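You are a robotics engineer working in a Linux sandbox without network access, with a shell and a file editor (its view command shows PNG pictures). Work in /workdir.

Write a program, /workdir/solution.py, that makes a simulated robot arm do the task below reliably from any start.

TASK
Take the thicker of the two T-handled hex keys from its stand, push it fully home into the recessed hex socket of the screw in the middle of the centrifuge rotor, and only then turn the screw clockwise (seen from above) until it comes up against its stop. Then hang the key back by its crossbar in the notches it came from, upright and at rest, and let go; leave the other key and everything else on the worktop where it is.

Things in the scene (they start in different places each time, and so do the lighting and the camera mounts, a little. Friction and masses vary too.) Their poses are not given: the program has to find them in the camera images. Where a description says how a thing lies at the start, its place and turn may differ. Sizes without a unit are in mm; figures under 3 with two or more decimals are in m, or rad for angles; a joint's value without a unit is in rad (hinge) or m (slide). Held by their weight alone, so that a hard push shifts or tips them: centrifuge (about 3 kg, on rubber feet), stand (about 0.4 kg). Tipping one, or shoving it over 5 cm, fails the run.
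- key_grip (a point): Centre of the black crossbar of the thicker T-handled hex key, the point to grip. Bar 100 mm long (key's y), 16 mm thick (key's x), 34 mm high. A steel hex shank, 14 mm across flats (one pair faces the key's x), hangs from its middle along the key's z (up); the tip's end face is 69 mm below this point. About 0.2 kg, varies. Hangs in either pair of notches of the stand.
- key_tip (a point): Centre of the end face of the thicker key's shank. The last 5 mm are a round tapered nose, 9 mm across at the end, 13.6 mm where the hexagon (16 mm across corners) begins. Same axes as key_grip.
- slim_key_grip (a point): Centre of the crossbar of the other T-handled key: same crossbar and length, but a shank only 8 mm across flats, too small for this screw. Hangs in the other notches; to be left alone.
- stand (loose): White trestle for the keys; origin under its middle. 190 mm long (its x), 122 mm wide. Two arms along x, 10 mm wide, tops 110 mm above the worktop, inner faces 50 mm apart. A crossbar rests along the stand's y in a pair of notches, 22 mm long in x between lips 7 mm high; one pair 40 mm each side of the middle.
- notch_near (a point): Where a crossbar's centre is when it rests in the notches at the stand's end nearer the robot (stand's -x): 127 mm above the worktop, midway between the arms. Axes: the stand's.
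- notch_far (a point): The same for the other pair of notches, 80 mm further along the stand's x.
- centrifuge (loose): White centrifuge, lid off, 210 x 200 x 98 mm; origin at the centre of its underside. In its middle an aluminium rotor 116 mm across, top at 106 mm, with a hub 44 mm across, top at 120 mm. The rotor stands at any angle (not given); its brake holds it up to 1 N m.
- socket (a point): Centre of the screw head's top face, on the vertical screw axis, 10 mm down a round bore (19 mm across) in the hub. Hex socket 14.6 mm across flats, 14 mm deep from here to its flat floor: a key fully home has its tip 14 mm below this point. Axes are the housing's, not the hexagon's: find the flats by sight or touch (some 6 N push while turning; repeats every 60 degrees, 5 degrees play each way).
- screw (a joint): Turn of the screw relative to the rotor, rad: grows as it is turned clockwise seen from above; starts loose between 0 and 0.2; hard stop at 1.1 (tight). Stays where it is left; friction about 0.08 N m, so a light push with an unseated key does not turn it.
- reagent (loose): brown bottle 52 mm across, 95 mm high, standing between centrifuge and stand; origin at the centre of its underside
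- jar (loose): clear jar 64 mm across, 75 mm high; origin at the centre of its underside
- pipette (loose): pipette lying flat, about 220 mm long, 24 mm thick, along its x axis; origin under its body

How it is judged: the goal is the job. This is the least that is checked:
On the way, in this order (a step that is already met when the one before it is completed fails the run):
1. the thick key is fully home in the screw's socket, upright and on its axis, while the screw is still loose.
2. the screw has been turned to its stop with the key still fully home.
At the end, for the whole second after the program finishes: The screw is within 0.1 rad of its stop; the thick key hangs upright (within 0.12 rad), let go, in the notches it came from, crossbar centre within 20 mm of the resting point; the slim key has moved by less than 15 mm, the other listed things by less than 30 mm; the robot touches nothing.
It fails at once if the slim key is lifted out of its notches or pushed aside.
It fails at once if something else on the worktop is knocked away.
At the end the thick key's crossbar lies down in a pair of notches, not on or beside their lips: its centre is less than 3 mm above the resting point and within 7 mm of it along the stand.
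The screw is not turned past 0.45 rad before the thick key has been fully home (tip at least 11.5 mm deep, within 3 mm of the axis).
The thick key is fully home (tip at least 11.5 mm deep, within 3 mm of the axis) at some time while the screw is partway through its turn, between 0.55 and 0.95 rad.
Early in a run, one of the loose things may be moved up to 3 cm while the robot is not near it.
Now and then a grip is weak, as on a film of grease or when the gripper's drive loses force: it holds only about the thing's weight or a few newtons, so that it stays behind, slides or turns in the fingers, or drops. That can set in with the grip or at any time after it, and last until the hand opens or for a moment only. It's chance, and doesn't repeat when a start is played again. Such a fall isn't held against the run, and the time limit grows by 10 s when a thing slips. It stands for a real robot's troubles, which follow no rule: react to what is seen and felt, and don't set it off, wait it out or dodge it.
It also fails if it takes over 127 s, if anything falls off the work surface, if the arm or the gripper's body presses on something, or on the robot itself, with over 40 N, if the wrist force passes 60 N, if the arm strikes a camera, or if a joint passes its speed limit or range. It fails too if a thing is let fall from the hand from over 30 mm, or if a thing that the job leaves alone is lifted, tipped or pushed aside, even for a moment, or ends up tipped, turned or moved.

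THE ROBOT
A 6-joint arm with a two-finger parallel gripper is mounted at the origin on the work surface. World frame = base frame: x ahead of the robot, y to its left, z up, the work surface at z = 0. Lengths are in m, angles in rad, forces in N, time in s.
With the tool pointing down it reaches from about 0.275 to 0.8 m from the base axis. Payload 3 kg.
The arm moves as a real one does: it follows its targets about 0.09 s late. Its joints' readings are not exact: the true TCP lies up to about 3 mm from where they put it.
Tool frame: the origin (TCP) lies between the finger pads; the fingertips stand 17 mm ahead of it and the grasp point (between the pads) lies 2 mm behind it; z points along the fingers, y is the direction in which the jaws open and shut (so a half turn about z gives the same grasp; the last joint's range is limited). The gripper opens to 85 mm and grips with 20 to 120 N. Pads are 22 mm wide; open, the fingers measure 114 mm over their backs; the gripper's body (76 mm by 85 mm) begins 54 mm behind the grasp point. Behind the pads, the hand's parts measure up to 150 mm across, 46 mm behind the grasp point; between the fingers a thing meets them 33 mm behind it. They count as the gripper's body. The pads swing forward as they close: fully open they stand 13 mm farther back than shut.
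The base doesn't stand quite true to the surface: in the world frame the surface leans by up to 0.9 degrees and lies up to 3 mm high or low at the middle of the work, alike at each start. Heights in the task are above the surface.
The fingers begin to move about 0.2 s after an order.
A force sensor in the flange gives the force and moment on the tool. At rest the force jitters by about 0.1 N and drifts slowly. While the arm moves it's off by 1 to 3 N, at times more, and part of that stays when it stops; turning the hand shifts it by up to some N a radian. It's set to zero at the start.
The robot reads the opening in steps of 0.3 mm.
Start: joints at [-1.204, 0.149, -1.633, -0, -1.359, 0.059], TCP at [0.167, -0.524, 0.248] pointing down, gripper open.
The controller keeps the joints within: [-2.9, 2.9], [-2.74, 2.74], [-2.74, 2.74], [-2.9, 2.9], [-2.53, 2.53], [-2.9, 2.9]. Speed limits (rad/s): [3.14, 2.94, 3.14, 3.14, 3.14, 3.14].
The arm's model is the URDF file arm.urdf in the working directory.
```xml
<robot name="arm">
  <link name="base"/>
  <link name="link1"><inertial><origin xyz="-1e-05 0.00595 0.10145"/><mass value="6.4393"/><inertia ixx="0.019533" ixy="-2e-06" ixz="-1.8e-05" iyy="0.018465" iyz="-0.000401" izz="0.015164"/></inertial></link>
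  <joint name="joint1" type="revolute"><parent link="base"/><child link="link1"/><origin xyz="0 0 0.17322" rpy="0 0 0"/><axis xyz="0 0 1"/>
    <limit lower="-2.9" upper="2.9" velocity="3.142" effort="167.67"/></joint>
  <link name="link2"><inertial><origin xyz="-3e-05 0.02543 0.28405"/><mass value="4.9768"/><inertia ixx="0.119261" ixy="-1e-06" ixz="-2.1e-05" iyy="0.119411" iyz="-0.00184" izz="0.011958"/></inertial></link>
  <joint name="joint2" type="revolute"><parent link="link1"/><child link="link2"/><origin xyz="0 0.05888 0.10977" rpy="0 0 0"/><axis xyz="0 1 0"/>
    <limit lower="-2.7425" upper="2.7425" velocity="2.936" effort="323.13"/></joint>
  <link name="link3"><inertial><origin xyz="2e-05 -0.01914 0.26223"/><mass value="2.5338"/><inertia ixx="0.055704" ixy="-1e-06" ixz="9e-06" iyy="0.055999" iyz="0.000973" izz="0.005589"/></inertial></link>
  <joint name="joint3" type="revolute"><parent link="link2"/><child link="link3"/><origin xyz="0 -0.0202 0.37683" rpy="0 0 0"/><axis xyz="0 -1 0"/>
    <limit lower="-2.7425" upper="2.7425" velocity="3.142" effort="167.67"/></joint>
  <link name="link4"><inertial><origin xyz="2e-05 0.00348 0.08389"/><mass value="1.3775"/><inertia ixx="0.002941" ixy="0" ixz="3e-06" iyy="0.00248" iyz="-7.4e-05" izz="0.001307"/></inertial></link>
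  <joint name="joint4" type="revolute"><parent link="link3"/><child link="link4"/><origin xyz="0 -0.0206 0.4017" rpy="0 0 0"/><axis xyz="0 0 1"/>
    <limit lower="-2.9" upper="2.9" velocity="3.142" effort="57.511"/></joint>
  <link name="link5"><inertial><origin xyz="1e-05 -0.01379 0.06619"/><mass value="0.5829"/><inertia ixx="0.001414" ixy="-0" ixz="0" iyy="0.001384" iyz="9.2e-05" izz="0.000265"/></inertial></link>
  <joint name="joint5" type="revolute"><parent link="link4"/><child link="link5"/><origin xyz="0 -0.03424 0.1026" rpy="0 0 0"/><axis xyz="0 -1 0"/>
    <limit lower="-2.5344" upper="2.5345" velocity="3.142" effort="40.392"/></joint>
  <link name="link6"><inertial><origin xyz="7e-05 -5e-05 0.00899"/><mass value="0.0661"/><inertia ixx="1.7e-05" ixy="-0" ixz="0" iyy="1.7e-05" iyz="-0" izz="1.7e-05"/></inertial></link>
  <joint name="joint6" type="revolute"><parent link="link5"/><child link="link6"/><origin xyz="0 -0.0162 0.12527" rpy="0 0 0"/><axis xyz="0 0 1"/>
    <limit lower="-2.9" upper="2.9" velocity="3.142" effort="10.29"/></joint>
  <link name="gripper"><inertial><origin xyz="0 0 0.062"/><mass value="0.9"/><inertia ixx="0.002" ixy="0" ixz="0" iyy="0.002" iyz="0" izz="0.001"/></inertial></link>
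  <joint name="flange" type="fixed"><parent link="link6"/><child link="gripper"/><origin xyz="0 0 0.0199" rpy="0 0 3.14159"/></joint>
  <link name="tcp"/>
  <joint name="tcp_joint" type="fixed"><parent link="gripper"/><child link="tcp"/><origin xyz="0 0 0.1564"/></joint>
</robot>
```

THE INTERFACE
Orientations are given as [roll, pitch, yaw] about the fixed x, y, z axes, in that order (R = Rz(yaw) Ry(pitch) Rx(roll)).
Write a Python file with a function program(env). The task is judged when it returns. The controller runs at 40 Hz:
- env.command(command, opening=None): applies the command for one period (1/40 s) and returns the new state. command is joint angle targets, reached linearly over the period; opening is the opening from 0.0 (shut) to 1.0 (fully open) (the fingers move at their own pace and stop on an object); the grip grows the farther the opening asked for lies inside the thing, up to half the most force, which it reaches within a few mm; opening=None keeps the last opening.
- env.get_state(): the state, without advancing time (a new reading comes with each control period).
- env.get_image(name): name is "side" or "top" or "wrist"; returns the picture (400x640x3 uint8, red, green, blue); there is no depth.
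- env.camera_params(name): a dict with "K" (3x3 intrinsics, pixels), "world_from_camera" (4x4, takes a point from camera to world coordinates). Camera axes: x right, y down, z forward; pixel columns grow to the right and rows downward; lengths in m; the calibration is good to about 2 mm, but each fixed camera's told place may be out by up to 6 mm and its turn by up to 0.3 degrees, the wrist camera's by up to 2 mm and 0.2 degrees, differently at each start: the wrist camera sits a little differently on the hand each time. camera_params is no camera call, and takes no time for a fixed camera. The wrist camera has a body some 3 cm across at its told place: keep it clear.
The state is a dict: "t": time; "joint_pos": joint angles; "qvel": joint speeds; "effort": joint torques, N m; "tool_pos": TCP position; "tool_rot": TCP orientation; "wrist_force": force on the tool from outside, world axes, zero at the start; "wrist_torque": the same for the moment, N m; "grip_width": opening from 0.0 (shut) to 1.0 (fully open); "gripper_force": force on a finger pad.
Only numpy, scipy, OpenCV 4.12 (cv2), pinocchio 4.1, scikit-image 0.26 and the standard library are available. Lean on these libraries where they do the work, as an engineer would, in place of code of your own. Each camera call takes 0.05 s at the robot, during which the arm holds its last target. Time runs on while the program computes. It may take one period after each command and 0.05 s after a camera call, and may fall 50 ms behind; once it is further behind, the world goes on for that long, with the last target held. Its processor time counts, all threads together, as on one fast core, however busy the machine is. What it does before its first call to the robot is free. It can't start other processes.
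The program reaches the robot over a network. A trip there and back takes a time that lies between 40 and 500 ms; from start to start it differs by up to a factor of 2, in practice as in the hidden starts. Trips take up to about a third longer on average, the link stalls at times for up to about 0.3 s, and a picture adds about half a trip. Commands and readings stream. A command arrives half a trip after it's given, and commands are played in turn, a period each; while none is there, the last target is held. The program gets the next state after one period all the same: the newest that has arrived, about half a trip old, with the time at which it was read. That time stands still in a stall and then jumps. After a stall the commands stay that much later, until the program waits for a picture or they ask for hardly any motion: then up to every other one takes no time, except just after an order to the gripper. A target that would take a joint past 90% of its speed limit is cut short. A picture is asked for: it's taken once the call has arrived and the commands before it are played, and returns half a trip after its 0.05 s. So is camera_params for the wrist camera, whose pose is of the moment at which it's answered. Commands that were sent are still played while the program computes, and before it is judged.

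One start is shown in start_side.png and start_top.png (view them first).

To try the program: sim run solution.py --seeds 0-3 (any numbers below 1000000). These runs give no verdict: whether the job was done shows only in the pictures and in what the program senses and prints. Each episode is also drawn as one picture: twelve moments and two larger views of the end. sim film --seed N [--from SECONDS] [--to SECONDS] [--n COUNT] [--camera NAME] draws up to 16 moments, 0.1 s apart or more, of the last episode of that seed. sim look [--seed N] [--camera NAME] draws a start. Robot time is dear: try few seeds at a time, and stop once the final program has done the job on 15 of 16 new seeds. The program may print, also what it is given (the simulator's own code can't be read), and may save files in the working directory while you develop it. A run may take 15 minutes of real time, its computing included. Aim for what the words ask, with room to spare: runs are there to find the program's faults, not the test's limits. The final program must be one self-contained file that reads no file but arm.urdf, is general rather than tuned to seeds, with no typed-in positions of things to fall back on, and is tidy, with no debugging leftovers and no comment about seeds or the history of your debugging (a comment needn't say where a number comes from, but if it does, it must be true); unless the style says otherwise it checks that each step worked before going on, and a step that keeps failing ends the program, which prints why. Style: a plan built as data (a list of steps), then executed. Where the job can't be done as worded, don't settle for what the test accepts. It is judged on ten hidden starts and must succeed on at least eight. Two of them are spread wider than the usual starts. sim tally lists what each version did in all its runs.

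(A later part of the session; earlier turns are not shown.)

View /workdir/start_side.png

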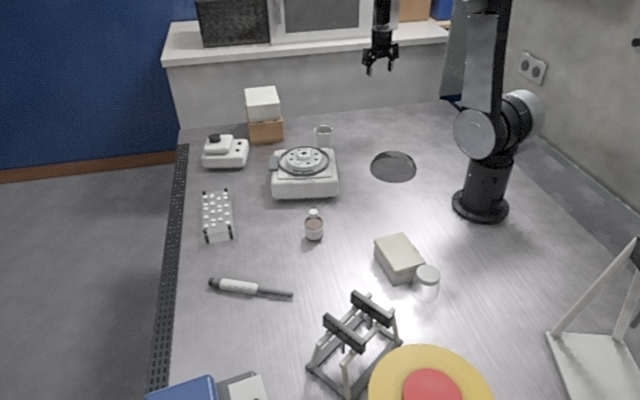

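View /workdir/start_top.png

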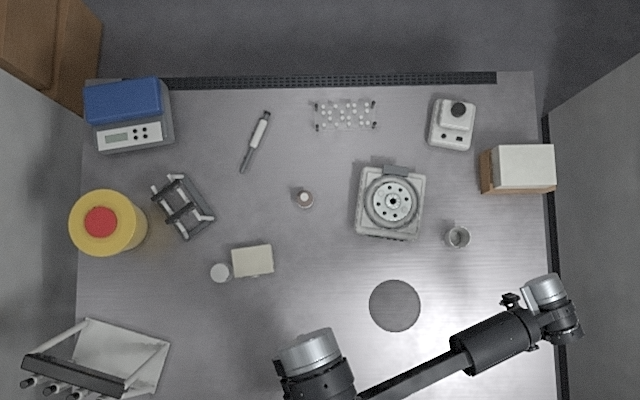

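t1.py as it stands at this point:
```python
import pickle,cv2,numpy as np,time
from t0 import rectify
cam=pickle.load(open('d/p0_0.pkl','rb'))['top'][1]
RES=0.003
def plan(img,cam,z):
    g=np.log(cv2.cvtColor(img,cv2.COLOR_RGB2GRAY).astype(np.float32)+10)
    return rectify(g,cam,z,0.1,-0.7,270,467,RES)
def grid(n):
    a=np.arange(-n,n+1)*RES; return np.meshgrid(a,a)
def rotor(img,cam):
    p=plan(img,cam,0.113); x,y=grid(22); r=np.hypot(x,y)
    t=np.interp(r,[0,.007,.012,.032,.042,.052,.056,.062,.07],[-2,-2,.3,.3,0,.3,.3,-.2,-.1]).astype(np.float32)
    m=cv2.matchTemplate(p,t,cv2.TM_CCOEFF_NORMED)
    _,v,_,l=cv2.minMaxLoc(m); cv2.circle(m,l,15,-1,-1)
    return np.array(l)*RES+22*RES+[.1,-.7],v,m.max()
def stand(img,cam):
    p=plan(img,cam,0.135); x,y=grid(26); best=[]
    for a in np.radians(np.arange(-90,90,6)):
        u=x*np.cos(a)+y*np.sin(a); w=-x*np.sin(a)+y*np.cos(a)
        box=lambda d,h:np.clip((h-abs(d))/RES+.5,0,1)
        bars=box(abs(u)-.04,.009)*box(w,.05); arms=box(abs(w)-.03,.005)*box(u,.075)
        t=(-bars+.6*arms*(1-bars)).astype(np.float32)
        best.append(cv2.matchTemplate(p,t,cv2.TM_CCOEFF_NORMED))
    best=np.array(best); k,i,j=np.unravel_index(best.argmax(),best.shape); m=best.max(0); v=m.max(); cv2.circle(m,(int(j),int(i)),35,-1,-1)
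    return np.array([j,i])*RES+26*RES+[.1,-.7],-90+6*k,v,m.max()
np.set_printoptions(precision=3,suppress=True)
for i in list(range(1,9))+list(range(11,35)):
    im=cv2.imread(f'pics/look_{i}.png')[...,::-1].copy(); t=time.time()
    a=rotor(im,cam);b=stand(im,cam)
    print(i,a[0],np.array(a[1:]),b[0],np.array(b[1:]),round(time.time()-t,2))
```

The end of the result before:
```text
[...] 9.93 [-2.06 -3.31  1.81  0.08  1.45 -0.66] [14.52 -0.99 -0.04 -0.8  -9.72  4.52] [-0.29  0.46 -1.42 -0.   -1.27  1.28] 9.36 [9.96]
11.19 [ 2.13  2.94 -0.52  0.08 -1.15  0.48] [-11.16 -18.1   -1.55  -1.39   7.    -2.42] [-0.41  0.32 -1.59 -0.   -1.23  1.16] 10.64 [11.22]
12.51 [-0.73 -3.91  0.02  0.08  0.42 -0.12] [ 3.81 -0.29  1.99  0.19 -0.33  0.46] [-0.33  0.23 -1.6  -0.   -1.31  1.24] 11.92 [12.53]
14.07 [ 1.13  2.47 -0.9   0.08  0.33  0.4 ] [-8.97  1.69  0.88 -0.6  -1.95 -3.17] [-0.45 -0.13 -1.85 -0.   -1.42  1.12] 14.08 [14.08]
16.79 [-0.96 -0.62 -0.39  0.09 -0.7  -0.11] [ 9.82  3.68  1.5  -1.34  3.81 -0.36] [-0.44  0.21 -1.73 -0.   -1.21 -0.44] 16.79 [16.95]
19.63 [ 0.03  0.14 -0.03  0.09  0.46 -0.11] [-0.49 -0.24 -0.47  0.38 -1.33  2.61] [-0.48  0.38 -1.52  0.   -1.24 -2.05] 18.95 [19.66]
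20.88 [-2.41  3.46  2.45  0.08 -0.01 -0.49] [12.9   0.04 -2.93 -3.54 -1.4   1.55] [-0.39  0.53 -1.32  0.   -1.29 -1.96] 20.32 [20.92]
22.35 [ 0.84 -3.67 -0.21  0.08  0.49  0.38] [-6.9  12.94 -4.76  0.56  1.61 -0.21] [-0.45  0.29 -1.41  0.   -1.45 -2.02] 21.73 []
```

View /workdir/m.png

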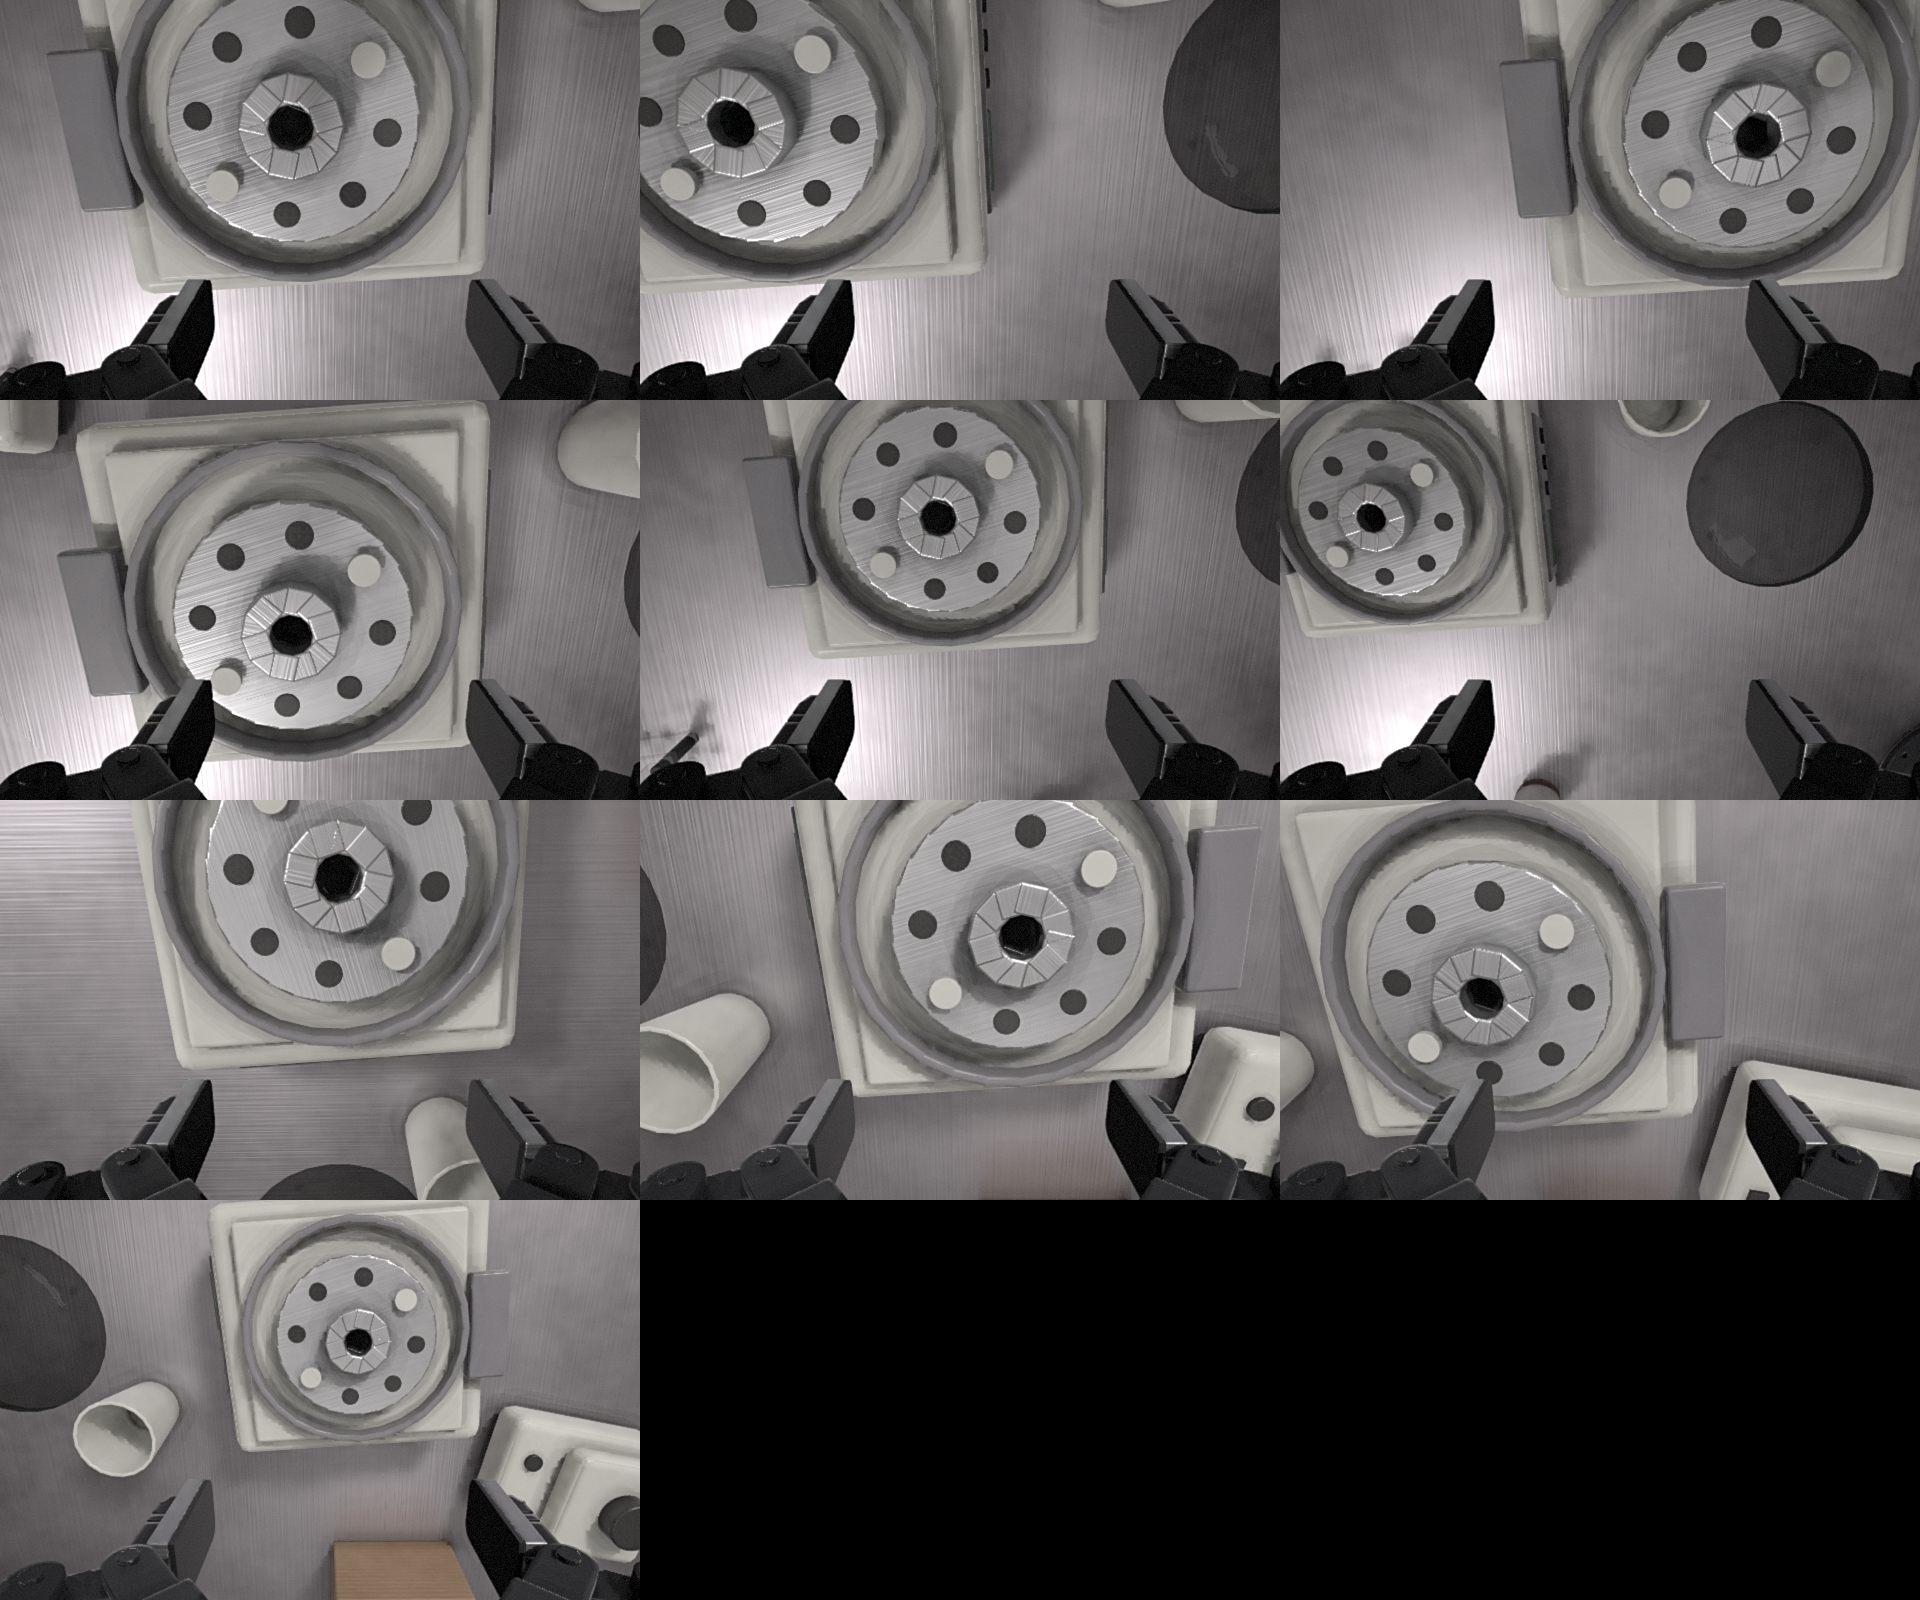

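```bash
cd /workdir; sed '/    def res(p,k2)/,$d' t5.py > t6.py; cat >> t6.py <<'E'
    n=len(D['v']); I=np.array([o[0] for o in obs]); Ts=np.array([o[1] for o in obs]); uv=np.array([o[2:4] for o in obs])
    def res(p,Rr):
        v=p[5:].reshape(n,4)[I]; a=v[:,3]+k*np.pi/4
        L=np.where(b[:,None],[0,0,p[1]],np.c_[Rr*np.cos(a),Rr*np.sin(a),0*a]); P=v[:,:3]+R.from_rotvec([p[2],p[3],0]).apply(L)
        pc=np.einsum('nji,nj->ni',Ts[:,:3,:3],P-Ts[:,:3,3]); u=pc[:,:2]/pc[:,2:]; u=u*(1+p[0]*(u*u).sum(1,keepdims=True))
        return np.r_[(u*K[0,0]*(1+p[4])+K[:2,2]-uv).ravel(),p[4]*1e4]
    for Rr in (.042,):
        s=least_squares(res,np.r_[0,.014,0,0,0,np.tile(np.r_[c,th],n)],loss='soft_l1',f_scale=.3,x_scale='jac',args=(Rr,)); p=s.x
        print(f,'k,hub,tilt',p[0],p[1]*1e3,np.degrees(p[2:4]),'med',np.median(abs(s.fun)))
        V=p[5:].reshape(n,4)*[1e3,1e3,1e3,57.3]; print(np.c_[V,[v[2]['world_from_camera'][:3,3] for v in D['v']],[v[4][5] for v in D['v']]])
E
python t6.py
```

```text
d/p2_529.pkl k,hub,tilt -0.005637405740150291 12.735794406023041 [0.105 0.363] med 0.09432046508749181
[[ 548.921 -302.575  104.29    -4.884    0.535   -0.327    0.296    1.182]
 [ 546.572 -303.675  105.64    -4.985    0.454   -0.326    0.292    1.123]
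 [ 551.465 -301.032  104.834   -4.577    0.615   -0.328    0.298    1.228]
 [ 549.147 -304.724  104.891   -4.867    0.536   -0.375    0.293    1.106]
 [ 549.059 -302.083  105.815   -4.86     0.534   -0.327    0.348    1.182]
 [ 545.443 -303.933  108.891   -5.05     0.396   -0.336    0.403    1.048]
 [ 550.374 -300.637  104.167   -4.616    0.555   -0.295    0.295   -0.504]
 [ 547.234 -302.487  104.36    -4.99     0.524   -0.275    0.295   -2.105]
 [ 550.359 -300.135  104.51    -4.652    0.603   -0.247    0.294   -2.008]
 [ 547.244 -302.681  106.343   -4.949    0.524   -0.254    0.407   -2.077]]
d/p2_532.pkl k,hub,tilt -0.0011709449978385175 12.942550879097269 [0.268 0.114] med 0.07080828891298552
[[ 540.427 -254.347  103.591   11.912    0.538   -0.291    0.296    1.242]
 [ 538.064 -255.997  104.294   11.718    0.457   -0.29     0.292    1.191]
 [ 542.901 -252.261  104.34    12.179    0.618   -0.292    0.298    1.282]
 [ 540.836 -256.937  104.854   11.866    0.538   -0.34     0.293    1.162]
 [ 540.212 -254.181  105.181   11.869    0.537   -0.291    0.348    1.242]
 [ 536.746 -256.495  106.841   11.679    0.398   -0.301    0.403    1.12 ]
 [ 540.791 -253.99   103.806   12.18     0.557   -0.26     0.295   -0.444]
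 [ 539.848 -257.16   104.021   11.851    0.526   -0.239    0.295   -2.052]
 [ 542.977 -254.481  103.909   12.073    0.607   -0.211    0.294   -1.958]
 [ 540.043 -257.627  106.255   11.801    0.526   -0.218    0.407   -2.023]]
```

```bash
cd /workdir; cat > t7.py <<'E'
import pickle,cv2,numpy as np,glob,pinocchio as pin,sys
from scipy.optimize import least_squares
from scipy.spatial.transform import Rotation as R
np.set_printoptions(precision=3,suppress=True,linewidth=150)
m_=pin.buildModelFromUrdf('arm.urdf'); d_=m_.createData(); fid=m_.getFrameId('tcp')
def fk(q): pin.framesForwardKinematics(m_,d_,np.array(q)); return d_.oMf[fid].homogeneous.copy()
S=[]
for f in sorted(glob.glob('d/p[12]_*')):
    D=pickle.load(open(f,'rb')); obs=[]; V=D['v'] if 'p2' in f else D['v'][1:5]; K=V[0][2]['K']; X=np.linalg.inv(fk(V[0][3]['joint_pos']))@V[0][2]['world_from_camera']
    for i,(_,im,cam,s,q) in enumerate(V):
        T=cam['world_from_camera']; g=cv2.GaussianBlur(im.mean(2),(0,0),.7); m=(g<.68*cv2.medianBlur(g.astype(np.uint8),81)).astype(np.uint8)
        for c in cv2.findContours(m,cv2.RETR_LIST,cv2.CHAIN_APPROX_NONE)[0]:
            if len(c)<30: continue
            (x,y),(w,h),_=cv2.fitEllipse(c); M=cv2.moments(c)
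            if w<3 or abs(M['m00']/(np.pi*w*h/4)-1)>.02 or w/h<.8 or c.min()<1 or c[...,0].max()>638: continue
            d=T[:3,:3]@np.linalg.solve(K,[x,y,1]); l=(.106-T[2,3])/d[2]; P=T[:3,3]+l*d; dia=h*l/K[0,0]
            if np.linalg.norm(P[:2]-D['c'])<.075 and .009<dia<.023: obs.append((i,T,x,y,P,dia>.016))
    c=np.median([o[4] for o in obs if o[5]],0); an=np.array([np.arctan2(*(o[4]-c)[1::-1]) for o in obs]); b=np.array([o[5] for o in obs])
    th=np.angle(np.exp(8j*an[~b]).sum())/8; k=np.round((an-th)/(np.pi/4))
    Q=np.array([v[3]['joint_pos'] for v in V]); LT=np.array([l[3]['t'] for l in D['log']]); LQ=np.array([l[3]['joint_pos'] for l in D['log']])
    bl=[]
    for v in V:
        qq=np.vstack([LQ[LT<=v[3]['t']],v[3]['joint_pos']]); z=qq[0].copy()
        for x in qq: z=np.clip(z,x-.001,x+.001)
        bl.append((z-qq[-1])/.001)
    S.append(dict(c=c,th=th,k=k,b=b,I=np.array([o[0] for o in obs]),uv=np.array([o[2:4] for o in obs]),Q=Q,X=X,bl=np.array(bl)))
NS=18;NG=12
def res(p,mode):
    g=p[:NG]; out=[]
    for j,s in enumerate(S):
        v=p[NG+j*NS:][:NS]; E=np.eye(4); E[:3,:3]=R.from_rotvec(v[9:12]).as_matrix(); E[:3,3]=v[6:9]
        Ts=np.array([fk(q+v[12:18]+bl*g[6:12])@s['X']@E for q,bl in zip(s['Q'],s['bl'])])[s['I']]
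        a=v[3]+s['k']*np.pi/4; L=np.where(s['b'][:,None],[0,0,g[1]],np.c_[g[0]*np.cos(a),g[0]*np.sin(a),0*a]); P=v[:3]+R.from_rotvec([v[4],v[5],0]).apply(L)
        pc=np.einsum('nji,nj->ni',Ts[:,:3,:3],P-Ts[:,:3,3]); u=pc[:,:2]/pc[:,2:]; u=u*(1+g[2]*(u*u).sum(1,keepdims=True))
        out+=[(u*K[0,0]*(1+g[3])+K[:2,2]+g[4:6]-s['uv']).ravel()]
    n=sum(map(len,out))
    for j in range(len(S)):
        v=p[NG+j*NS:][:NS]; out+=[.3*np.r_[(v[2]-.106)/.005,v[4:6]/.01,v[6:9]/.0012,v[9:12]/.002,v[12:]/.002]]
    out+=[g[2:6]*(1e4 if 'K' not in mode else 0),g[6:]*(1e6 if 'B' not in mode else 100)]
    res.n=n
    return np.concatenate(out)
for mode in ['','K','B','KB']:
    p0=np.r_[.042,.014,np.zeros(NG-2),np.concatenate([np.r_[s['c'],s['th'],np.zeros(NS-4)] for s in S])]
    r=least_squares(res,p0,loss='soft_l1',f_scale=.5,x_scale='jac',args=(mode,),max_nfev=40); p=r.x
    print(mode,'cost',r.cost,'med',np.median(abs(r.fun[:res.n])),'R,hub',p[:2]*1e3,'k,f,cx,cy',p[2:6],'bl',p[6:12]*1e3); print(p[NG:].reshape(-1,NS)[:,2:]*1e3)
E
python t7.py
```

```text
 cost 70.01702867889327 med 0.24929412758672953 R,hub [43.292 13.325] k,f,cx,cy [ 0. -0. -0.  0.] bl [0. 0. 0. 0. 0. 0.]
[[ 97.558  54.149   0.326   0.235   0.921   0.731  -0.148   7.977   0.99    0.369  -0.      1.006  -4.169  -6.981   0.406   0.241]
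 [ 96.109  77.593   3.796   4.453  -0.769  -0.468  -0.573   3.183  -0.152  -0.009   0.      0.325  -4.038  -0.811  -2.094  -0.102]
 [ 91.32  -77.057   6.085  18.283   0.158   0.709   1.111   7.323   2.882  -3.068   0.001  -0.193 -11.911  -0.305   0.996  -5.042]
 [ 91.445 222.85    7.635  12.709   0.235  -0.337   0.483   8.129   0.67   -8.006   0.      0.431 -10.61    1.542   0.355  -7.99 ]]
K cost 69.15728328192684 med 0.26991841467323496 R,hub [43.274 13.36 ] k,f,cx,cy [ 0.002 -0.    -0.719  2.359] bl [0. 0. 0. 0. 0. 0.]
[[ 97.408  55.063  -0.447   0.16    0.768   0.928  -0.101   4.002   0.513   0.222   0.      0.944  -4.02   -7.657   0.105   0.203]
 [ 95.761  78.196   2.69    4.223  -0.889  -0.104  -0.434   0.192  -0.858  -0.266   0.      0.231  -4.187  -1.813  -1.845  -0.173]
 [ 91.055 -76.712   8.658  18.12    0.144   0.749   1.056   2.289   1.4    -3.684   0.001   0.032 -11.898  -0.344   1.096  -4.74 ]
 [ 91.319 222.984   9.867  12.087   0.07   -0.293   0.457   3.069  -0.2    -9.984   0.      0.614 -10.392   1.596   0.343  -6.211]]
B cost 36.29211914401823 med 0.24748342193175077 R,hub [43.019 13.168] k,f,cx,cy [0. 0. 0. 0.] bl [1.583 0.913 1.236 5.471 1.345 4.846]
[[102.374  50.287  -2.587 -11.926   0.605  -0.269  -0.299   3.015   2.044   0.622   0.     -0.152   1.955  -2.977   4.14    0.194]
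 [101.608  73.875  -0.165  -3.595  -0.851  -0.87   -0.479  -0.046  -0.617  -0.273  -0.     -1.287   3.479   1.981   0.147  -0.231]
 [107.701 -79.801   8.426   3.865   0.195   0.217   0.396   2.463   3.419  -2.214  -0.     -1.912  14.31    0.338 -14.021  -3.565]
 [108.516 217.766  10.194  -4.371   0.403  -1.044   0.275   3.487   0.781  -6.124   0.     -1.339  18.724   1.884 -15.477  -6.071]]
KB cost 35.21602558689232 med 0.25081972309953926 R,hub [42.979 13.247] k,f,cx,cy [-0.     0.009  0.8    2.018] bl [1.603 0.834 1.173 6.07  1.204 4.886]
[[100.557  50.406  -1.498 -12.093   0.761  -0.115  -0.323   1.85    3.08    0.793   0.     -0.139   1.524  -3.096   4.959   0.217]
 [ 99.685  73.505   0.299  -3.211  -0.655  -0.686  -0.491  -1.2    -0.002  -0.094  -0.     -1.434   2.656   2.124   0.504  -0.21 ]
 [104.84  -79.903   9.266   3.097   0.498   0.164   0.178  -0.041   3.666  -2.322  -0.     -1.474  12.392   1.064 -10.995  -3.63 ]
 [105.964 217.676  10.949  -5.687   0.728  -1.122   0.086   0.887   0.994  -6.209   0.     -1.089  17.238   2.627 -12.94   -6.121]]
```

```bash
cd /workdir; cat > a_head.py <<'E'
"""Tighten the centrifuge's rotor screw with the thick T-handled hex key, then hang the key back.

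The overhead camera finds the rotor and the key stand roughly; the wrist camera measures them,
tells the keys apart and watches the key in the fingers; the force sensor guides every contact.
The job is the list PLAN at the end of the file, which program() executes.

Poses are 4x4 matrices. The "hand" frame is the tool frame turned so that z points up; a key's
frame has its origin in the crossbar's centre, x along the crossbar and z up the shank.
Lengths are in m, angles in rad.
"""
from collections import deque
from dataclasses import dataclass
from itertools import combinations, product
from typing import Callable

import cv2
import numpy as np
import pinocchio as pin
from scipy.ndimage import map_coordinates
from scipy.optimize import least_squares
from scipy.spatial.transform import Rotation

cv2.setNumThreads(1)

# Keys and stand.
BAR_HALF = np.array([0.050, 0.008, 0.017])
BAR_ROUNDING = 0.002
KEY_LENGTH = 0.069                  # crossbar centre to tip
THICK_RADIUS, SLIM_RADIUS = 0.0081, 0.0046      # shanks, to their corners
REST_HEIGHT = 0.127                 # a hanging crossbar's centre above the worktop
NOTCH_SPACING = 0.080

# Rotor. Its frame has its origin in the middle of the ring of tube holes.
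ROTOR_HEIGHT = 0.106
HOLE_RING, HOLE_RADIUS, HOLE_PITCH = 0.043, 0.006, np.pi / 4
HUB_TOP, BORE_RADIUS = 0.0135, 0.0095
SCREW_TOP = HUB_TOP - 0.010
SOCKET_DEPTH, SOCKET_APOTHEM, HEX_PITCH = 0.014, 0.0073, np.pi / 3


class StepFailed(Exception):
    """A step's check did not pass."""


# ---------------------------------------------------------------- geometry

def pose(xyz=(0, 0, 0), yaw=0.0, pitch=0.0, roll=0.0):
    matrix = np.eye(4)
    matrix[:3, :3] = pin.rpy.rpyToMatrix(float(roll), float(pitch), float(yaw))
    matrix[:3, 3] = xyz
    return matrix


def twist(six):
    """The pose for a translation followed by a rotation vector."""
    return pin.SE3(pin.exp3(np.array(six[3:], float)), np.array(six[:3], float)).homogeneous


def apply(matrix, points):
    return np.asarray(points) @ matrix[:3, :3].T + matrix[:3, 3]


def shifted(matrix, offset):
    """The pose moved by an offset in world axes."""
    return pose(offset) @ matrix


def yaw_of(matrix):
    return np.arctan2(matrix[1, 0], matrix[0, 0])


def tilt_of(matrix):
    return np.arccos(np.clip(matrix[2, 2], -1, 1))


def nearest(angle, reference, period=2 * np.pi):
    """The angle, give or take whole periods, that lies nearest the reference."""
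    return reference + (angle - reference + period / 2) % period - period / 2


def unit(vectors):
    return vectors / np.linalg.norm(vectors, axis=-1, keepdims=True)


inv = np.linalg.inv

E
cat > b_vision.py <<'E'

# ---------------------------------------------------------------- vision

class View:
    """A picture together with the camera that took it."""

    def __init__(self, image, intrinsics, camera):
        self.rgb = image.astype(np.float32)
        self.grey = self.rgb.mean(axis=2)
        self.log = np.log(cv2.GaussianBlur(self.grey, (0, 0), 0.7) + 15)
        self.eye = camera[:3, 3]
        self.projection = intrinsics @ inv(camera)[:3]

    def project(self, points):
        pixels = points @ self.projection[:, :3].T + self.projection[:, 3]
        return pixels[..., :2] / pixels[..., 2:]

    def sees(self, pixels, margin=4):
        return np.all((pixels > margin) & (pixels < np.array(self.grey.shape[::-1]) - margin), axis=-1)

    @staticmethod
    def sample(layer, pixels):
        return map_coordinates(layer, [pixels[..., 1], pixels[..., 0]], order=1, mode="nearest")

    def rectify(self, layer, frame, half, step):
        """The layer resampled on a square of the frame's xy plane, centred on its origin."""
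        grid = np.array([[step, 0, -half], [0, step, -half], [0, 0, 0], [0, 0, 1]])
        size = int(round(2 * half / step)) + 1
        return cv2.warpPerspective(layer, self.projection @ frame @ grid, (size, size),
                                   flags=cv2.INTER_LINEAR | cv2.WARP_INVERSE_MAP,
                                   borderMode=cv2.BORDER_REPLICATE)


def best_apart(scored, count, spacing=0.06):
    """The best (score, pose) pairs that lie apart from one another, best first."""
    kept = []
    for score, frame in sorted(scored, key=lambda item: -item[0]):
        if all(np.linalg.norm(frame[:3, 3] - other[:3, 3]) > spacing for _, other in kept):
            kept.append((score, frame))
    return kept[:count]


def peaks(scores, frame, half, step, count=3):
    """The highest peaks of a rectified score map as (score, pose) pairs."""
    rows, columns = np.nonzero(scores == cv2.dilate(scores, np.ones((15, 15), np.uint8)))
    order = np.argsort(-scores[rows, columns])[:count]
    return [(scores[r, c], frame @ pose([c * step - half, r * step - half, 0]))
            for r, c in zip(rows[order], columns[order])]


def search_rotor(view, centre, half, step=0.003):
    """Likely rotor poses: a dark bore inside a ring of dark holes on a bright disc."""
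    reach = 18
    x, y = np.meshgrid(*[np.arange(-reach, reach + 1) * step] * 2)
    template = np.zeros(x.shape, np.float32)
    template -= 1.5 * np.clip((BORE_RADIUS - np.hypot(x, y)) / step + 0.5, 0, 1)
    for angle in np.arange(8) * HOLE_PITCH:
        distance = np.hypot(x - HOLE_RING * np.cos(angle), y - HOLE_RING * np.sin(angle))
        template -= 0.6 * np.clip((HOLE_RADIUS - distance) / step + 0.5, 0, 1)
    template = cv2.GaussianBlur(template, (0, 0), 0.7)
    found = []
    for yaw in np.arange(8) * HOLE_PITCH / 8:
        frame = pose([*centre, ROTOR_HEIGHT], yaw)
        plan = view.rectify(view.log, frame, half, step)
        scores = cv2.matchTemplate(plan, template, cv2.TM_CCOEFF_NORMED)
        found += peaks(scores, frame, half - reach * step, step)
    return best_apart(found, 3)


def search_stand(view, centre, half, yaws, step=0.003):
    """Likely poses of the point between the crossbars: two bars darker than both their flanks."""
    def moved(layer, along, across):
        return np.roll(layer, (round(across / step), round(along / step)), axis=(0, 1))

    found = []
    for yaw in yaws:
        frame = pose([*centre, REST_HEIGHT + BAR_HALF[2] / 2], yaw)
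        patch = cv2.blur(view.rectify(view.log, frame, half, step), (9, 3))
        darkness = np.minimum(moved(patch, 0, 0.021), moved(patch, 0, -0.021)) - patch
        parts = [moved(darkness, along, side * NOTCH_SPACING / 2)
                 for along in (-0.030, 0, 0.030) for side in (-1, 1)]
        found += peaks(sum(parts) / len(parts) + np.minimum.reduce(parts), frame, half, step)
    return best_apart(found, 3)


def dark_discs(view, frame, half=0.11, step=0.0005):
    """Centres and radii of the round dark spots in the frame's plane."""
    settings = cv2.SimpleBlobDetector_Params()
    settings.minThreshold, settings.maxThreshold, settings.thresholdStep = 20, 200, 8
    settings.minArea = np.pi * (0.75 * HOLE_RADIUS / step) ** 2
    settings.maxArea = np.pi * (1.30 * BORE_RADIUS / step) ** 2
    settings.filterByCircularity, settings.minCircularity = True, 0.8
    settings.minInertiaRatio, settings.minConvexity = 0.75, 0.94
    plan = cv2.GaussianBlur(view.rectify(view.grey, frame, half, step), (0, 0), 1.0)
    blobs = cv2.SimpleBlobDetector_create(settings).detect(plan.astype(np.uint8))
    centres = np.array([[*(np.array(b.pt) * step - half), 0] for b in blobs]).reshape(-1, 3)
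    return apply(frame, centres), np.array([b.size * step / 2 for b in blobs])


def fit_rotor(view, guess, tracking=False):
    """The rotor's pose from its tube holes and bore, or None.

    When tracking, the guess is good to a few mm and degrees, so that two holes are enough.
    """
    centres, radii = dark_discs(view, guess)
    holes, bores = centres[radii < 0.0075], centres[radii > 0.0085]
    hypotheses = [guess] if tracking else []
    for a, b in [] if tracking else combinations(holes, 2):
        rise = HOLE_RING ** 2 - np.sum((a - b) ** 2) / 4
        for side in (-1, 1) if rise > 0 else ():
            centre = (a + b) / 2 + side * np.sqrt(rise) * unit(np.cross([0, 0, 1], a - b))
            angle = np.arctan2(*(a - centre)[1::-1])
            hypotheses.append(pose(centre, nearest(angle, yaw_of(guess), HOLE_PITCH)))
    angles = np.arange(8) * HOLE_PITCH
    ring = HOLE_RING * np.c_[np.cos(angles), np.sin(angles), np.zeros(8)]

    def matches(frame):
        pairs = [(m, h) for m in ring for h in holes if np.linalg.norm(apply(frame, m) - h) < 0.006]
        return pairs + [([0, 0, HUB_TOP], b) for b in bores if np.linalg.norm(frame[:3, 3] - b) < 0.012]

    start = max(hypotheses, key=lambda frame: len(matches(frame)), default=None)
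    if start is None or len(matches(start)) < (2 if tracking else 4):
        return None
    model, seen = map(np.array, zip(*matches(start)))
    spread = np.array([0.01, 0.01, 0.001, 0.005] if tracking else [1, 1, 0.02, 1])

    def residuals(change):
        error = view.project(apply(start @ pose(change[:3], change[3]), model)) - view.project(seen)
        return np.r_[error.ravel(), 0.3 * change / spread]

    fit = least_squares(residuals, np.zeros(4), loss="soft_l1", f_scale=0.5, x_scale=0.001)
    return start @ pose(fit.x[:3], fit.x[3]) if np.median(np.abs(fit.fun[:-4])) < 1.0 else None


HEX_ANGLES = np.radians(np.arange(60))


def hexagon_evidence(view, rotor):
    """For each of HEX_ANGLES, how strongly the picture shows flats facing that way on the rotor."""
    facing = HEX_ANGLES[:, None, None] + HEX_PITCH * np.arange(6)[:, None]
    along = np.linspace(-0.0034, 0.0034, 13)

    def rim(distance):
        x = distance * np.cos(facing) - along * np.sin(facing)
        y = distance * np.sin(facing) + along * np.cos(facing)
        return apply(rotor, np.stack([x, y, np.full_like(x, SCREW_TOP)], axis=-1))

    def visible(points):
        points, eye = apply(inv(rotor), points), apply(inv(rotor), view.eye)
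        at_hub = points + (eye - points) * (HUB_TOP - SCREW_TOP) / (eye[2] - SCREW_TOP)
        return np.hypot(at_hub[..., 0], at_hub[..., 1]) < BORE_RADIUS - 0.0005

    flats = []
    for apothem in SOCKET_APOTHEM + np.array([-0.0004, -0.0002, 0, 0.0002, 0.0004]):
        inner, outer = rim(apothem - 0.0004), rim(apothem + 0.0003)
        step = view.sample(view.log, view.project(outer)) - view.sample(view.log, view.project(inner))
        flats.append(np.mean(np.sign(step) * np.sqrt(np.abs(step)) * visible(outer), axis=2))
    return np.sum(np.clip(np.max(flats, axis=0), 0, None) ** 2, axis=1)


def bar_outline(key, eye):
    """Points on the crossbar's silhouette and their edges' directions and outward normals (key frame)."""
    eye, core = apply(inv(key), eye), BAR_HALF - BAR_ROUNDING
    points, directions, normals = [], [], []
    for axis, (a, b) in enumerate([(1, 2), (0, 2), (0, 1)]):
        for sign_a, sign_b in product((-1, 1), repeat=2):
            if (sign_a * eye[a] > BAR_HALF[a]) == (sign_b * eye[b] > BAR_HALF[b]):
                continue
            edge = np.zeros((24 if axis == 0 else 8, 3))
            edge[:, axis] = np.linspace(-0.9, 0.9, len(edge)) * core[axis]
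            edge[:, a], edge[:, b] = sign_a * core[a], sign_b * core[b]
            normal = unit(np.cross(edge - eye, np.eye(3)[axis]))
            normal *= np.sign(sign_a * normal[:, [a]] + sign_b * normal[:, [b]])
            points.append(edge + BAR_ROUNDING * normal)
            normals.append(normal)
            directions.append(np.tile(np.eye(3)[axis], (len(edge), 1)))
    return np.vstack(points), np.vstack(directions), np.vstack(normals)


def outline_pixels(view, key, hidden):
    """The visible part of the silhouette: key-frame points, their pixels and outward pixel normals."""
    points, directions, normals = bar_outline(key, view.eye)
    pixels = view.project(apply(key, points))
    tangents = unit(view.project(apply(key, points + 1e-4 * directions)) - pixels)
    across = tangents[:, ::-1] * [1, -1]
    outward = view.project(apply(key, points + 1e-4 * normals)) - pixels
    across *= np.sign(np.sum(across * outward, axis=1, keepdims=True))
    keep = view.sees(pixels) & ~hidden(pixels)
    return points[keep], pixels[keep], across[keep]


def nothing_hidden(pixels):
    return np.zeros(len(pixels), bool)


def fit_bar(view, guess, spread, hidden=nothing_hidden, reaches=(10, 5, 3, 2)):
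    """Fit the dark crossbar's silhouette; spread is how far each of the six freedoms may be off.

    Returns the key's pose and the share of the outline that lies on an edge in the picture.
    """
    change, support = np.zeros(6), 0.0
    for reach in reaches:
        points, pixels, across = outline_pixels(view, guess @ twist(change * spread), hidden)
        if len(points) < 12:
            return guess, 0.0
        offsets = np.arange(-reach, reach + 0.1, 0.25)
        line = pixels[:, None] + offsets[:, None] * across[:, None]
        rise = view.sample(view.log, line + across[:, None]) - view.sample(view.log, line - across[:, None])
        best = np.argmax(rise * (1 - 0.4 * (offsets / reach) ** 2), axis=1)
        strength = rise[np.arange(len(best)), best]
        edges, weights = pixels + offsets[best, None] * across, np.clip(strength / 0.25, 0, 1)

        def misfit(c):
            return np.sum((view.project(apply(guess @ twist(c * spread), points)) - edges) * across, axis=1)

        change = least_squares(lambda c: np.r_[weights * misfit(c), 0.7 * c], change,
                               loss="soft_l1", f_scale=0.5, max_nfev=12).x
        support = np.mean((np.abs(misfit(change)) < 1.2) & (strength > 0.06))
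    return guess @ twist(change * spread), support


def shank_evidence(view, key):
    """Edge strength along a thick shank's silhouette less that along a slim one's."""
    eye = apply(inv(key), view.eye)
    heights = np.arange(-KEY_LENGTH + 0.007, -BAR_HALF[2], 0.001)
    beside_bar = heights + (eye[2] - heights) * BAR_HALF[1] / abs(eye[1])
    heights = heights[beside_bar < -BAR_HALF[2] - 0.002]
    if len(heights) < 10:
        return 0.0
    step = 0.00025
    across = np.arange(-52, 53) * step
    x, z = np.meshgrid(across, heights)
    pixels = view.project(apply(key, np.stack([x, np.zeros_like(x), z], axis=-1)))
    if not view.sees(pixels, 0).all():
        return 0.0
    strip = np.stack([view.sample(view.rgb[..., c], pixels) for c in range(3)], axis=-1)
    strip = np.log(cv2.GaussianBlur(strip, (5, 3), 1.0) + 15)
    slope = np.zeros_like(strip)
    slope[:, 2:-2] = strip[:, 4:] - strip[:, :-4]
    edge = np.median(np.linalg.norm(slope, axis=2), axis=0)

    def pair(radius):
        shifts = np.arange(-5, 6) * step
        return np.max(np.sqrt(np.interp(shifts - radius, across, edge) * np.interp(shifts + radius, across, edge)))

    thick, slim = pair(THICK_RADIUS), pair(SLIM_RADIUS)
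    return (thick - slim) / (thick + slim + 0.02)

E
cat a_head.py b_vision.py > vis.py
cat > t8.py <<'E'
from vis import *
import pickle,glob,time
np.set_printoptions(precision=3,suppress=True,linewidth=170)
cam=pickle.load(open('d/p0_0.pkl','rb'))['top'][1]
for i in list(range(1,9))+list(range(11,35)):
    v=View(cv2.imread(f'pics/look_{i}.png')[...,::-1].copy(),cam['K'],cam['world_from_camera']); t=time.time()
    a=search_rotor(v,(.5,0),.6);b=search_stand(v,(.5,0),.6,np.radians(np.arange(0,180,6)))
    print(i,a[0][1][:2,3],np.array([x[0] for x in a]),b[0][1][:2,3],round(np.degrees(yaw_of(b[0][1]))-90),np.array([x[0] for x in b]),round(time.time()-t,2))
for f in sorted(glob.glob('d/p[12]_*')):
    D=pickle.load(open(f,'rb')); print(f); g=pose([*D['c'],ROTOR_HEIGHT]); bars=None
    for i,(tag,im,cam,s,q) in enumerate(D['v']):
        v=View(im,cam['K'],cam['world_from_camera']); t=time.time()
        if tag=='c':
            r=fit_rotor(v,g)
            if r is None: print(i,None); continue
            g=r; e=hexagon_evidence(v,r); print(i,r[:3,3]*1e3,round(np.degrees(yaw_of(r)),2),'hex',e.argmax(),e.max().round(3),e.min().round(3),round(time.time()-t,2))
        else:
            if bars is None or i==6:
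                st,ang=D['st']; c=search_stand(v,st,.15,ang+np.pi/2+np.radians(np.arange(-12,13,3))); print(c[0][0],c[0][1][:3,3],np.degrees(yaw_of(c[0][1])))
                bars=[c[0][1]@pose([0,k*.04,-.0085]) for k in (-1,1)]
            o=[fit_bar(v,b,np.array([.005,.005,.008,.005,.005,.05])) for b in bars]
            if i==6: bars=[x[0] for x in o]
            print(i,*[(x[0][:3,3]*1e3,round(np.degrees(yaw_of(x[0])),1),round(x[1],2)) for x in o],np.array([shank_evidence(v,b) for b in bars]),round(time.time()-t,2))
E
python t8.py | sed 's/np.float64//g;s/array//g'
```

```text
1 [ 0.516 -0.288] [0.736 0.564 0.507] [0.633 0.234] -18 [0.911 0.668 0.456] 0.16
2 [ 0.506 -0.111] [0.802 0.548 0.529] [0.572 0.219] 0 [0.839 0.428 0.425] 0.13
3 [ 0.516 -0.251] [0.724 0.482 0.415] [0.42 0.26] 24 [1.089 0.494 0.485] 0.15
4 [ 0.529 -0.31 ] [0.772 0.558 0.503] [0.582 0.286] -12 [0.637 0.412 0.408] 0.16
5 [ 0.434 -0.115] [0.798 0.535 0.467] [0.594 0.279] -18 [0.836 0.594 0.474] 0.14
6 [ 0.453 -0.26 ] [0.761 0.585 0.557] [0.437 0.372] -6 [0.913 0.814 0.637] 0.15
7 [ 0.597 -0.039] [0.768 0.632 0.496] [0.496 0.328] -30 [0.752 0.544 0.502] 0.15
8 [ 0.629 -0.188] [0.732 0.637 0.528] [0.489 0.242] -6 [0.724 0.631 0.535] 0.16
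11 [ 0.502 -0.162] [0.76  0.643 0.581] [0.521 0.243] -42 [1.126 0.642 0.621] 0.15
12 [ 0.464 -0.282] [0.747 0.57  0.484] [0.475 0.353] 6 [0.893 0.608 0.58 ] 0.14
13 [ 0.481 -0.236] [0.75  0.551 0.551] [0.569 0.206] 6 [0.712 0.65  0.427] 0.15
14 [ 0.449 -0.24 ] [0.754 0.669 0.649] [0.485 0.19 ] -12 [0.948 0.556 0.508] 0.17
15 [ 0.461 -0.201] [0.703 0.522 0.51 ] [0.472 0.367] 42 [1.006 0.616 0.587] 0.17
16 [ 0.596 -0.106] [0.766 0.569 0.549] [0.506 0.272] -48 [0.843 0.383 0.354] 0.16
17 [ 0.547 -0.203] [0.726 0.602 0.548] [0.492 0.161] 18 [0.865 0.518 0.479] 0.16
18 [ 0.657 -0.113] [0.627 0.547 0.538] [0.45  0.296] 24 [0.683 0.417 0.325] 0.17
19 [ 0.548 -0.185] [0.757 0.615 0.61 ] [0.497 0.288] 0 [1.103 0.713 0.696] 0.17
20 [ 0.476 -0.302] [0.731 0.546 0.389] [ 0.18  -0.675] -72 [0.767 0.678 0.522] 0.16
21 [ 0.516 -0.202] [0.781 0.585 0.514] [0.432 0.394] -18 [0.891 0.46  0.36 ] 0.16
22 [ 0.558 -0.217] [0.727 0.605 0.554] [0.401 0.303] 30 [0.797 0.535 0.504] 0.17
23 [ 0.582 -0.284] [0.742 0.573 0.531] [0.525 0.18 ] -42 [1.1   0.419 0.408] 0.16
24 [ 0.462 -0.134] [0.694 0.545 0.427] [0.627 0.203] -54 [0.788 0.637 0.465] 0.17
25 [ 0.509 -0.21 ] [0.772 0.661 0.499] [0.528 0.368] 42 [1.148 0.77  0.593] 0.17
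26 [ 0.512 -0.194] [0.689 0.58  0.552] [0.48  0.296] -12 [0.694 0.6   0.485] 0.16
27 [ 0.485 -0.284] [0.76  0.59  0.532] [0.608 0.292] 6 [0.793 0.538 0.499] 0.18
28 [0.803 0.033] [0.548 0.546 0.507] [0.556 0.278] -6 [0.626 0.48  0.462] 0.17
29 [ 0.558 -0.12 ] [0.759 0.551 0.498] [0.509 0.228] 0 [0.727 0.478 0.435] 0.17
30 [ 0.568 -0.124] [0.688 0.595 0.59 ] [0.495 0.284] 12 [0.818 0.588 0.541] 0.15
31 [ 0.545 -0.198] [0.686 0.591 0.586] [0.579 0.297] 42 [1.188 0.65  0.602] 0.14
32 [ 0.593 -0.09 ] [0.747 0.485 0.41 ] [0.585 0.203] -18 [0.899 0.774 0.768] 0.15
33 [ 0.427 -0.206] [0.742 0.606 0.514] [0.573 0.237] -24 [0.841 0.786 0.608] 0.14
34 [ 0.427 -0.245] [0.765 0.649 0.64 ] [0.419 0.314] 6 [0.929 0.51  0.504] 0.17
d/p1_505.pkl
0 [ 537.063 -129.236  101.938] 2.96 hex 22 0.273 0.152 0.02
1 None
2 None
3 [ 533.388 -131.947  101.255] 3.02 hex 20 0.277 0.129 0.02
4 [ 533.238 -131.921  102.549] 3.0 hex 21 0.242 0.138 0.02
0.7221807 [0.574 0.194 0.136] 89.99999999999999
5 (([616.769, 190.283, 114.618]), (90.6), (0.81)) (([528.49 , 177.619, 106.494]), (90.8), (0.69)) [0. 0.] 0.04
0.7387502 [0.574 0.194 0.136] 99.00000000000001
6 (([612.864, 202.21 , 120.253]), (91.0), (0.76)) (([528.645, 187.554, 114.417]), (91.2), (0.69)) [0. 0.] 0.04
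7 (([616.191, 203.872, 120.837]), (90.4), (1.0)) (([529.204, 189.397, 118.108]), (92.2), (0.09)) [-0.719 -0.333] 0.03
8 (([611.612, 200.603, 122.175]), (91.1), (0.92)) (([536.519, 189.036, 131.509]), (91.5), (0.47)) [0.    0.471] 0.03
9 (([612.864, 202.21 , 120.253]), (91.0), 0.0) (([528.042, 193.88 , 109.307]), (91.2), (0.68)) [0. 0.] 0.02
10 (([613.825, 204.083, 122.96 ]), (90.9), (0.86)) (([538.741, 190.659, 132.541]), (91.8), (0.59)) [0.    0.188] 0.03
11 (([613.78 , 203.604, 129.075]), (90.6), (0.54)) (([529.83 , 189.867, 107.501]), (91.2), (0.67)) [0. 0.] 0.03
d/p1_523.pkl
0 [ 522.921 -299.769  100.009] 4.4 hex 32 1.054 0.49 0.02
1 None
2 [ 523.306 -319.145   99.369] 4.43 hex 35 1.469 0.65 0.01
3 [ 525.244 -319.631   99.259] 4.45 hex 32 1.566 0.823 0.02
4 [ 525.405 -319.881  100.339] 4.44 hex 31 1.712 1.22 0.02
0.91466266 [0.632 0.227 0.136] 72.0
5 (([667.52 , 215.651, 112.736]), (72.4), (0.5)) (([588.171, 236.328, 128.374]), (70.8), (0.71)) [0. 0.] 0.04
0.94368833 [0.629 0.228 0.136] 72.0
6 (([666.987, 214.318, 115.983]), (72.5), (0.51)) (([587.807, 236.514, 127.092]), (71.9), (0.89)) [0. 0.] 0.04
7 (([668.377, 212.662, 116.86 ]), (72.1), (0.59)) (([586.899, 235.097, 121.135]), (72.8), (0.89)) [-0.088 -0.256] 0.03
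8 (([661.37 , 213.217, 117.911]), (72.3), (0.6)) (([584.492, 235.393, 126.715]), (71.1), (1.0)) [-0.091  0.438] 0.03
9 (([666.987, 214.318, 115.983]), (72.5), 0.0) (([585.162, 237.618, 122.741]), (72.2), (0.91)) [0. 0.] 0.02
10 (([668.151, 218.101, 139.81 ]), (72.7), (0.54)) (([582.852, 237.727, 122.76 ]), (71.8), (0.99)) [0.    0.002] 0.03
11 (([667.585, 215.026, 109.759]), (72.7), (0.88)) (([586.181, 241.308, 119.877]), (72.2), (0.86)) [0. 0.] 0.03
d/p2_529.pkl
0 [ 549.204 -301.922   99.529] -4.92 hex 17 0.983 0.277 0.02
1 [ 548.952 -302.885  100.254] -5.15 hex 13 0.374 0.112 0.02
2 [ 549.992 -300.303  100.164] -4.6 hex 19 1.402 0.666 0.02
3 [ 549.396 -303.059  100.473] -4.92 hex 15 0.503 0.097 0.02
4 [ 549.361 -301.432  100.037] -4.86 hex 16 1.066 0.431 0.02
5 [ 549.49  -302.85   100.265] -5.15 hex 46 0.172 0.023 0.02
6 [ 550.149 -300.782   99.504] -4.62 hex 15 1.279 0.558 0.02
7 [ 547.809 -303.274   99.382] -4.97 hex 12 1.299 0.69 0.02
8 [ 549.089 -301.567   99.795] -4.61 hex 15 1.15 0.493 0.02
9 [ 547.831 -303.927   98.988] -4.95 hex 26 1.221 0.941 0.02
d/p2_532.pkl
0 [ 540.467 -253.442   98.955] 11.89 hex 22 0.487 0.264 0.02
1 [ 539.996 -255.068   99.571] 11.64 hex 9 0.408 0.09 0.02
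2 [ 541.165 -251.264   99.755] 12.18 hex 13 0.425 0.205 0.02
3 [ 540.848 -255.076  100.635] 11.82 hex 15 0.882 0.301 0.02
4 [ 540.276 -253.282   99.478] 11.87 hex 21 0.823 0.475 0.02
5 [ 540.143 -255.348   99.393] 11.6 hex 8 0.608 0.34 0.02
6 [ 540.33  -253.853   99.284] 12.18 hex 12 1.48 0.371 0.02
7 [ 540.159 -257.649   99.222] 11.83 hex 13 1.677 0.74 0.02
8 [ 541.514 -255.571   99.38 ] 12.11 hex 14 1.186 0.629 0.02
9 [ 540.368 -258.622   98.807] 11.79 hex 14 1.286 1.041 0.02
```

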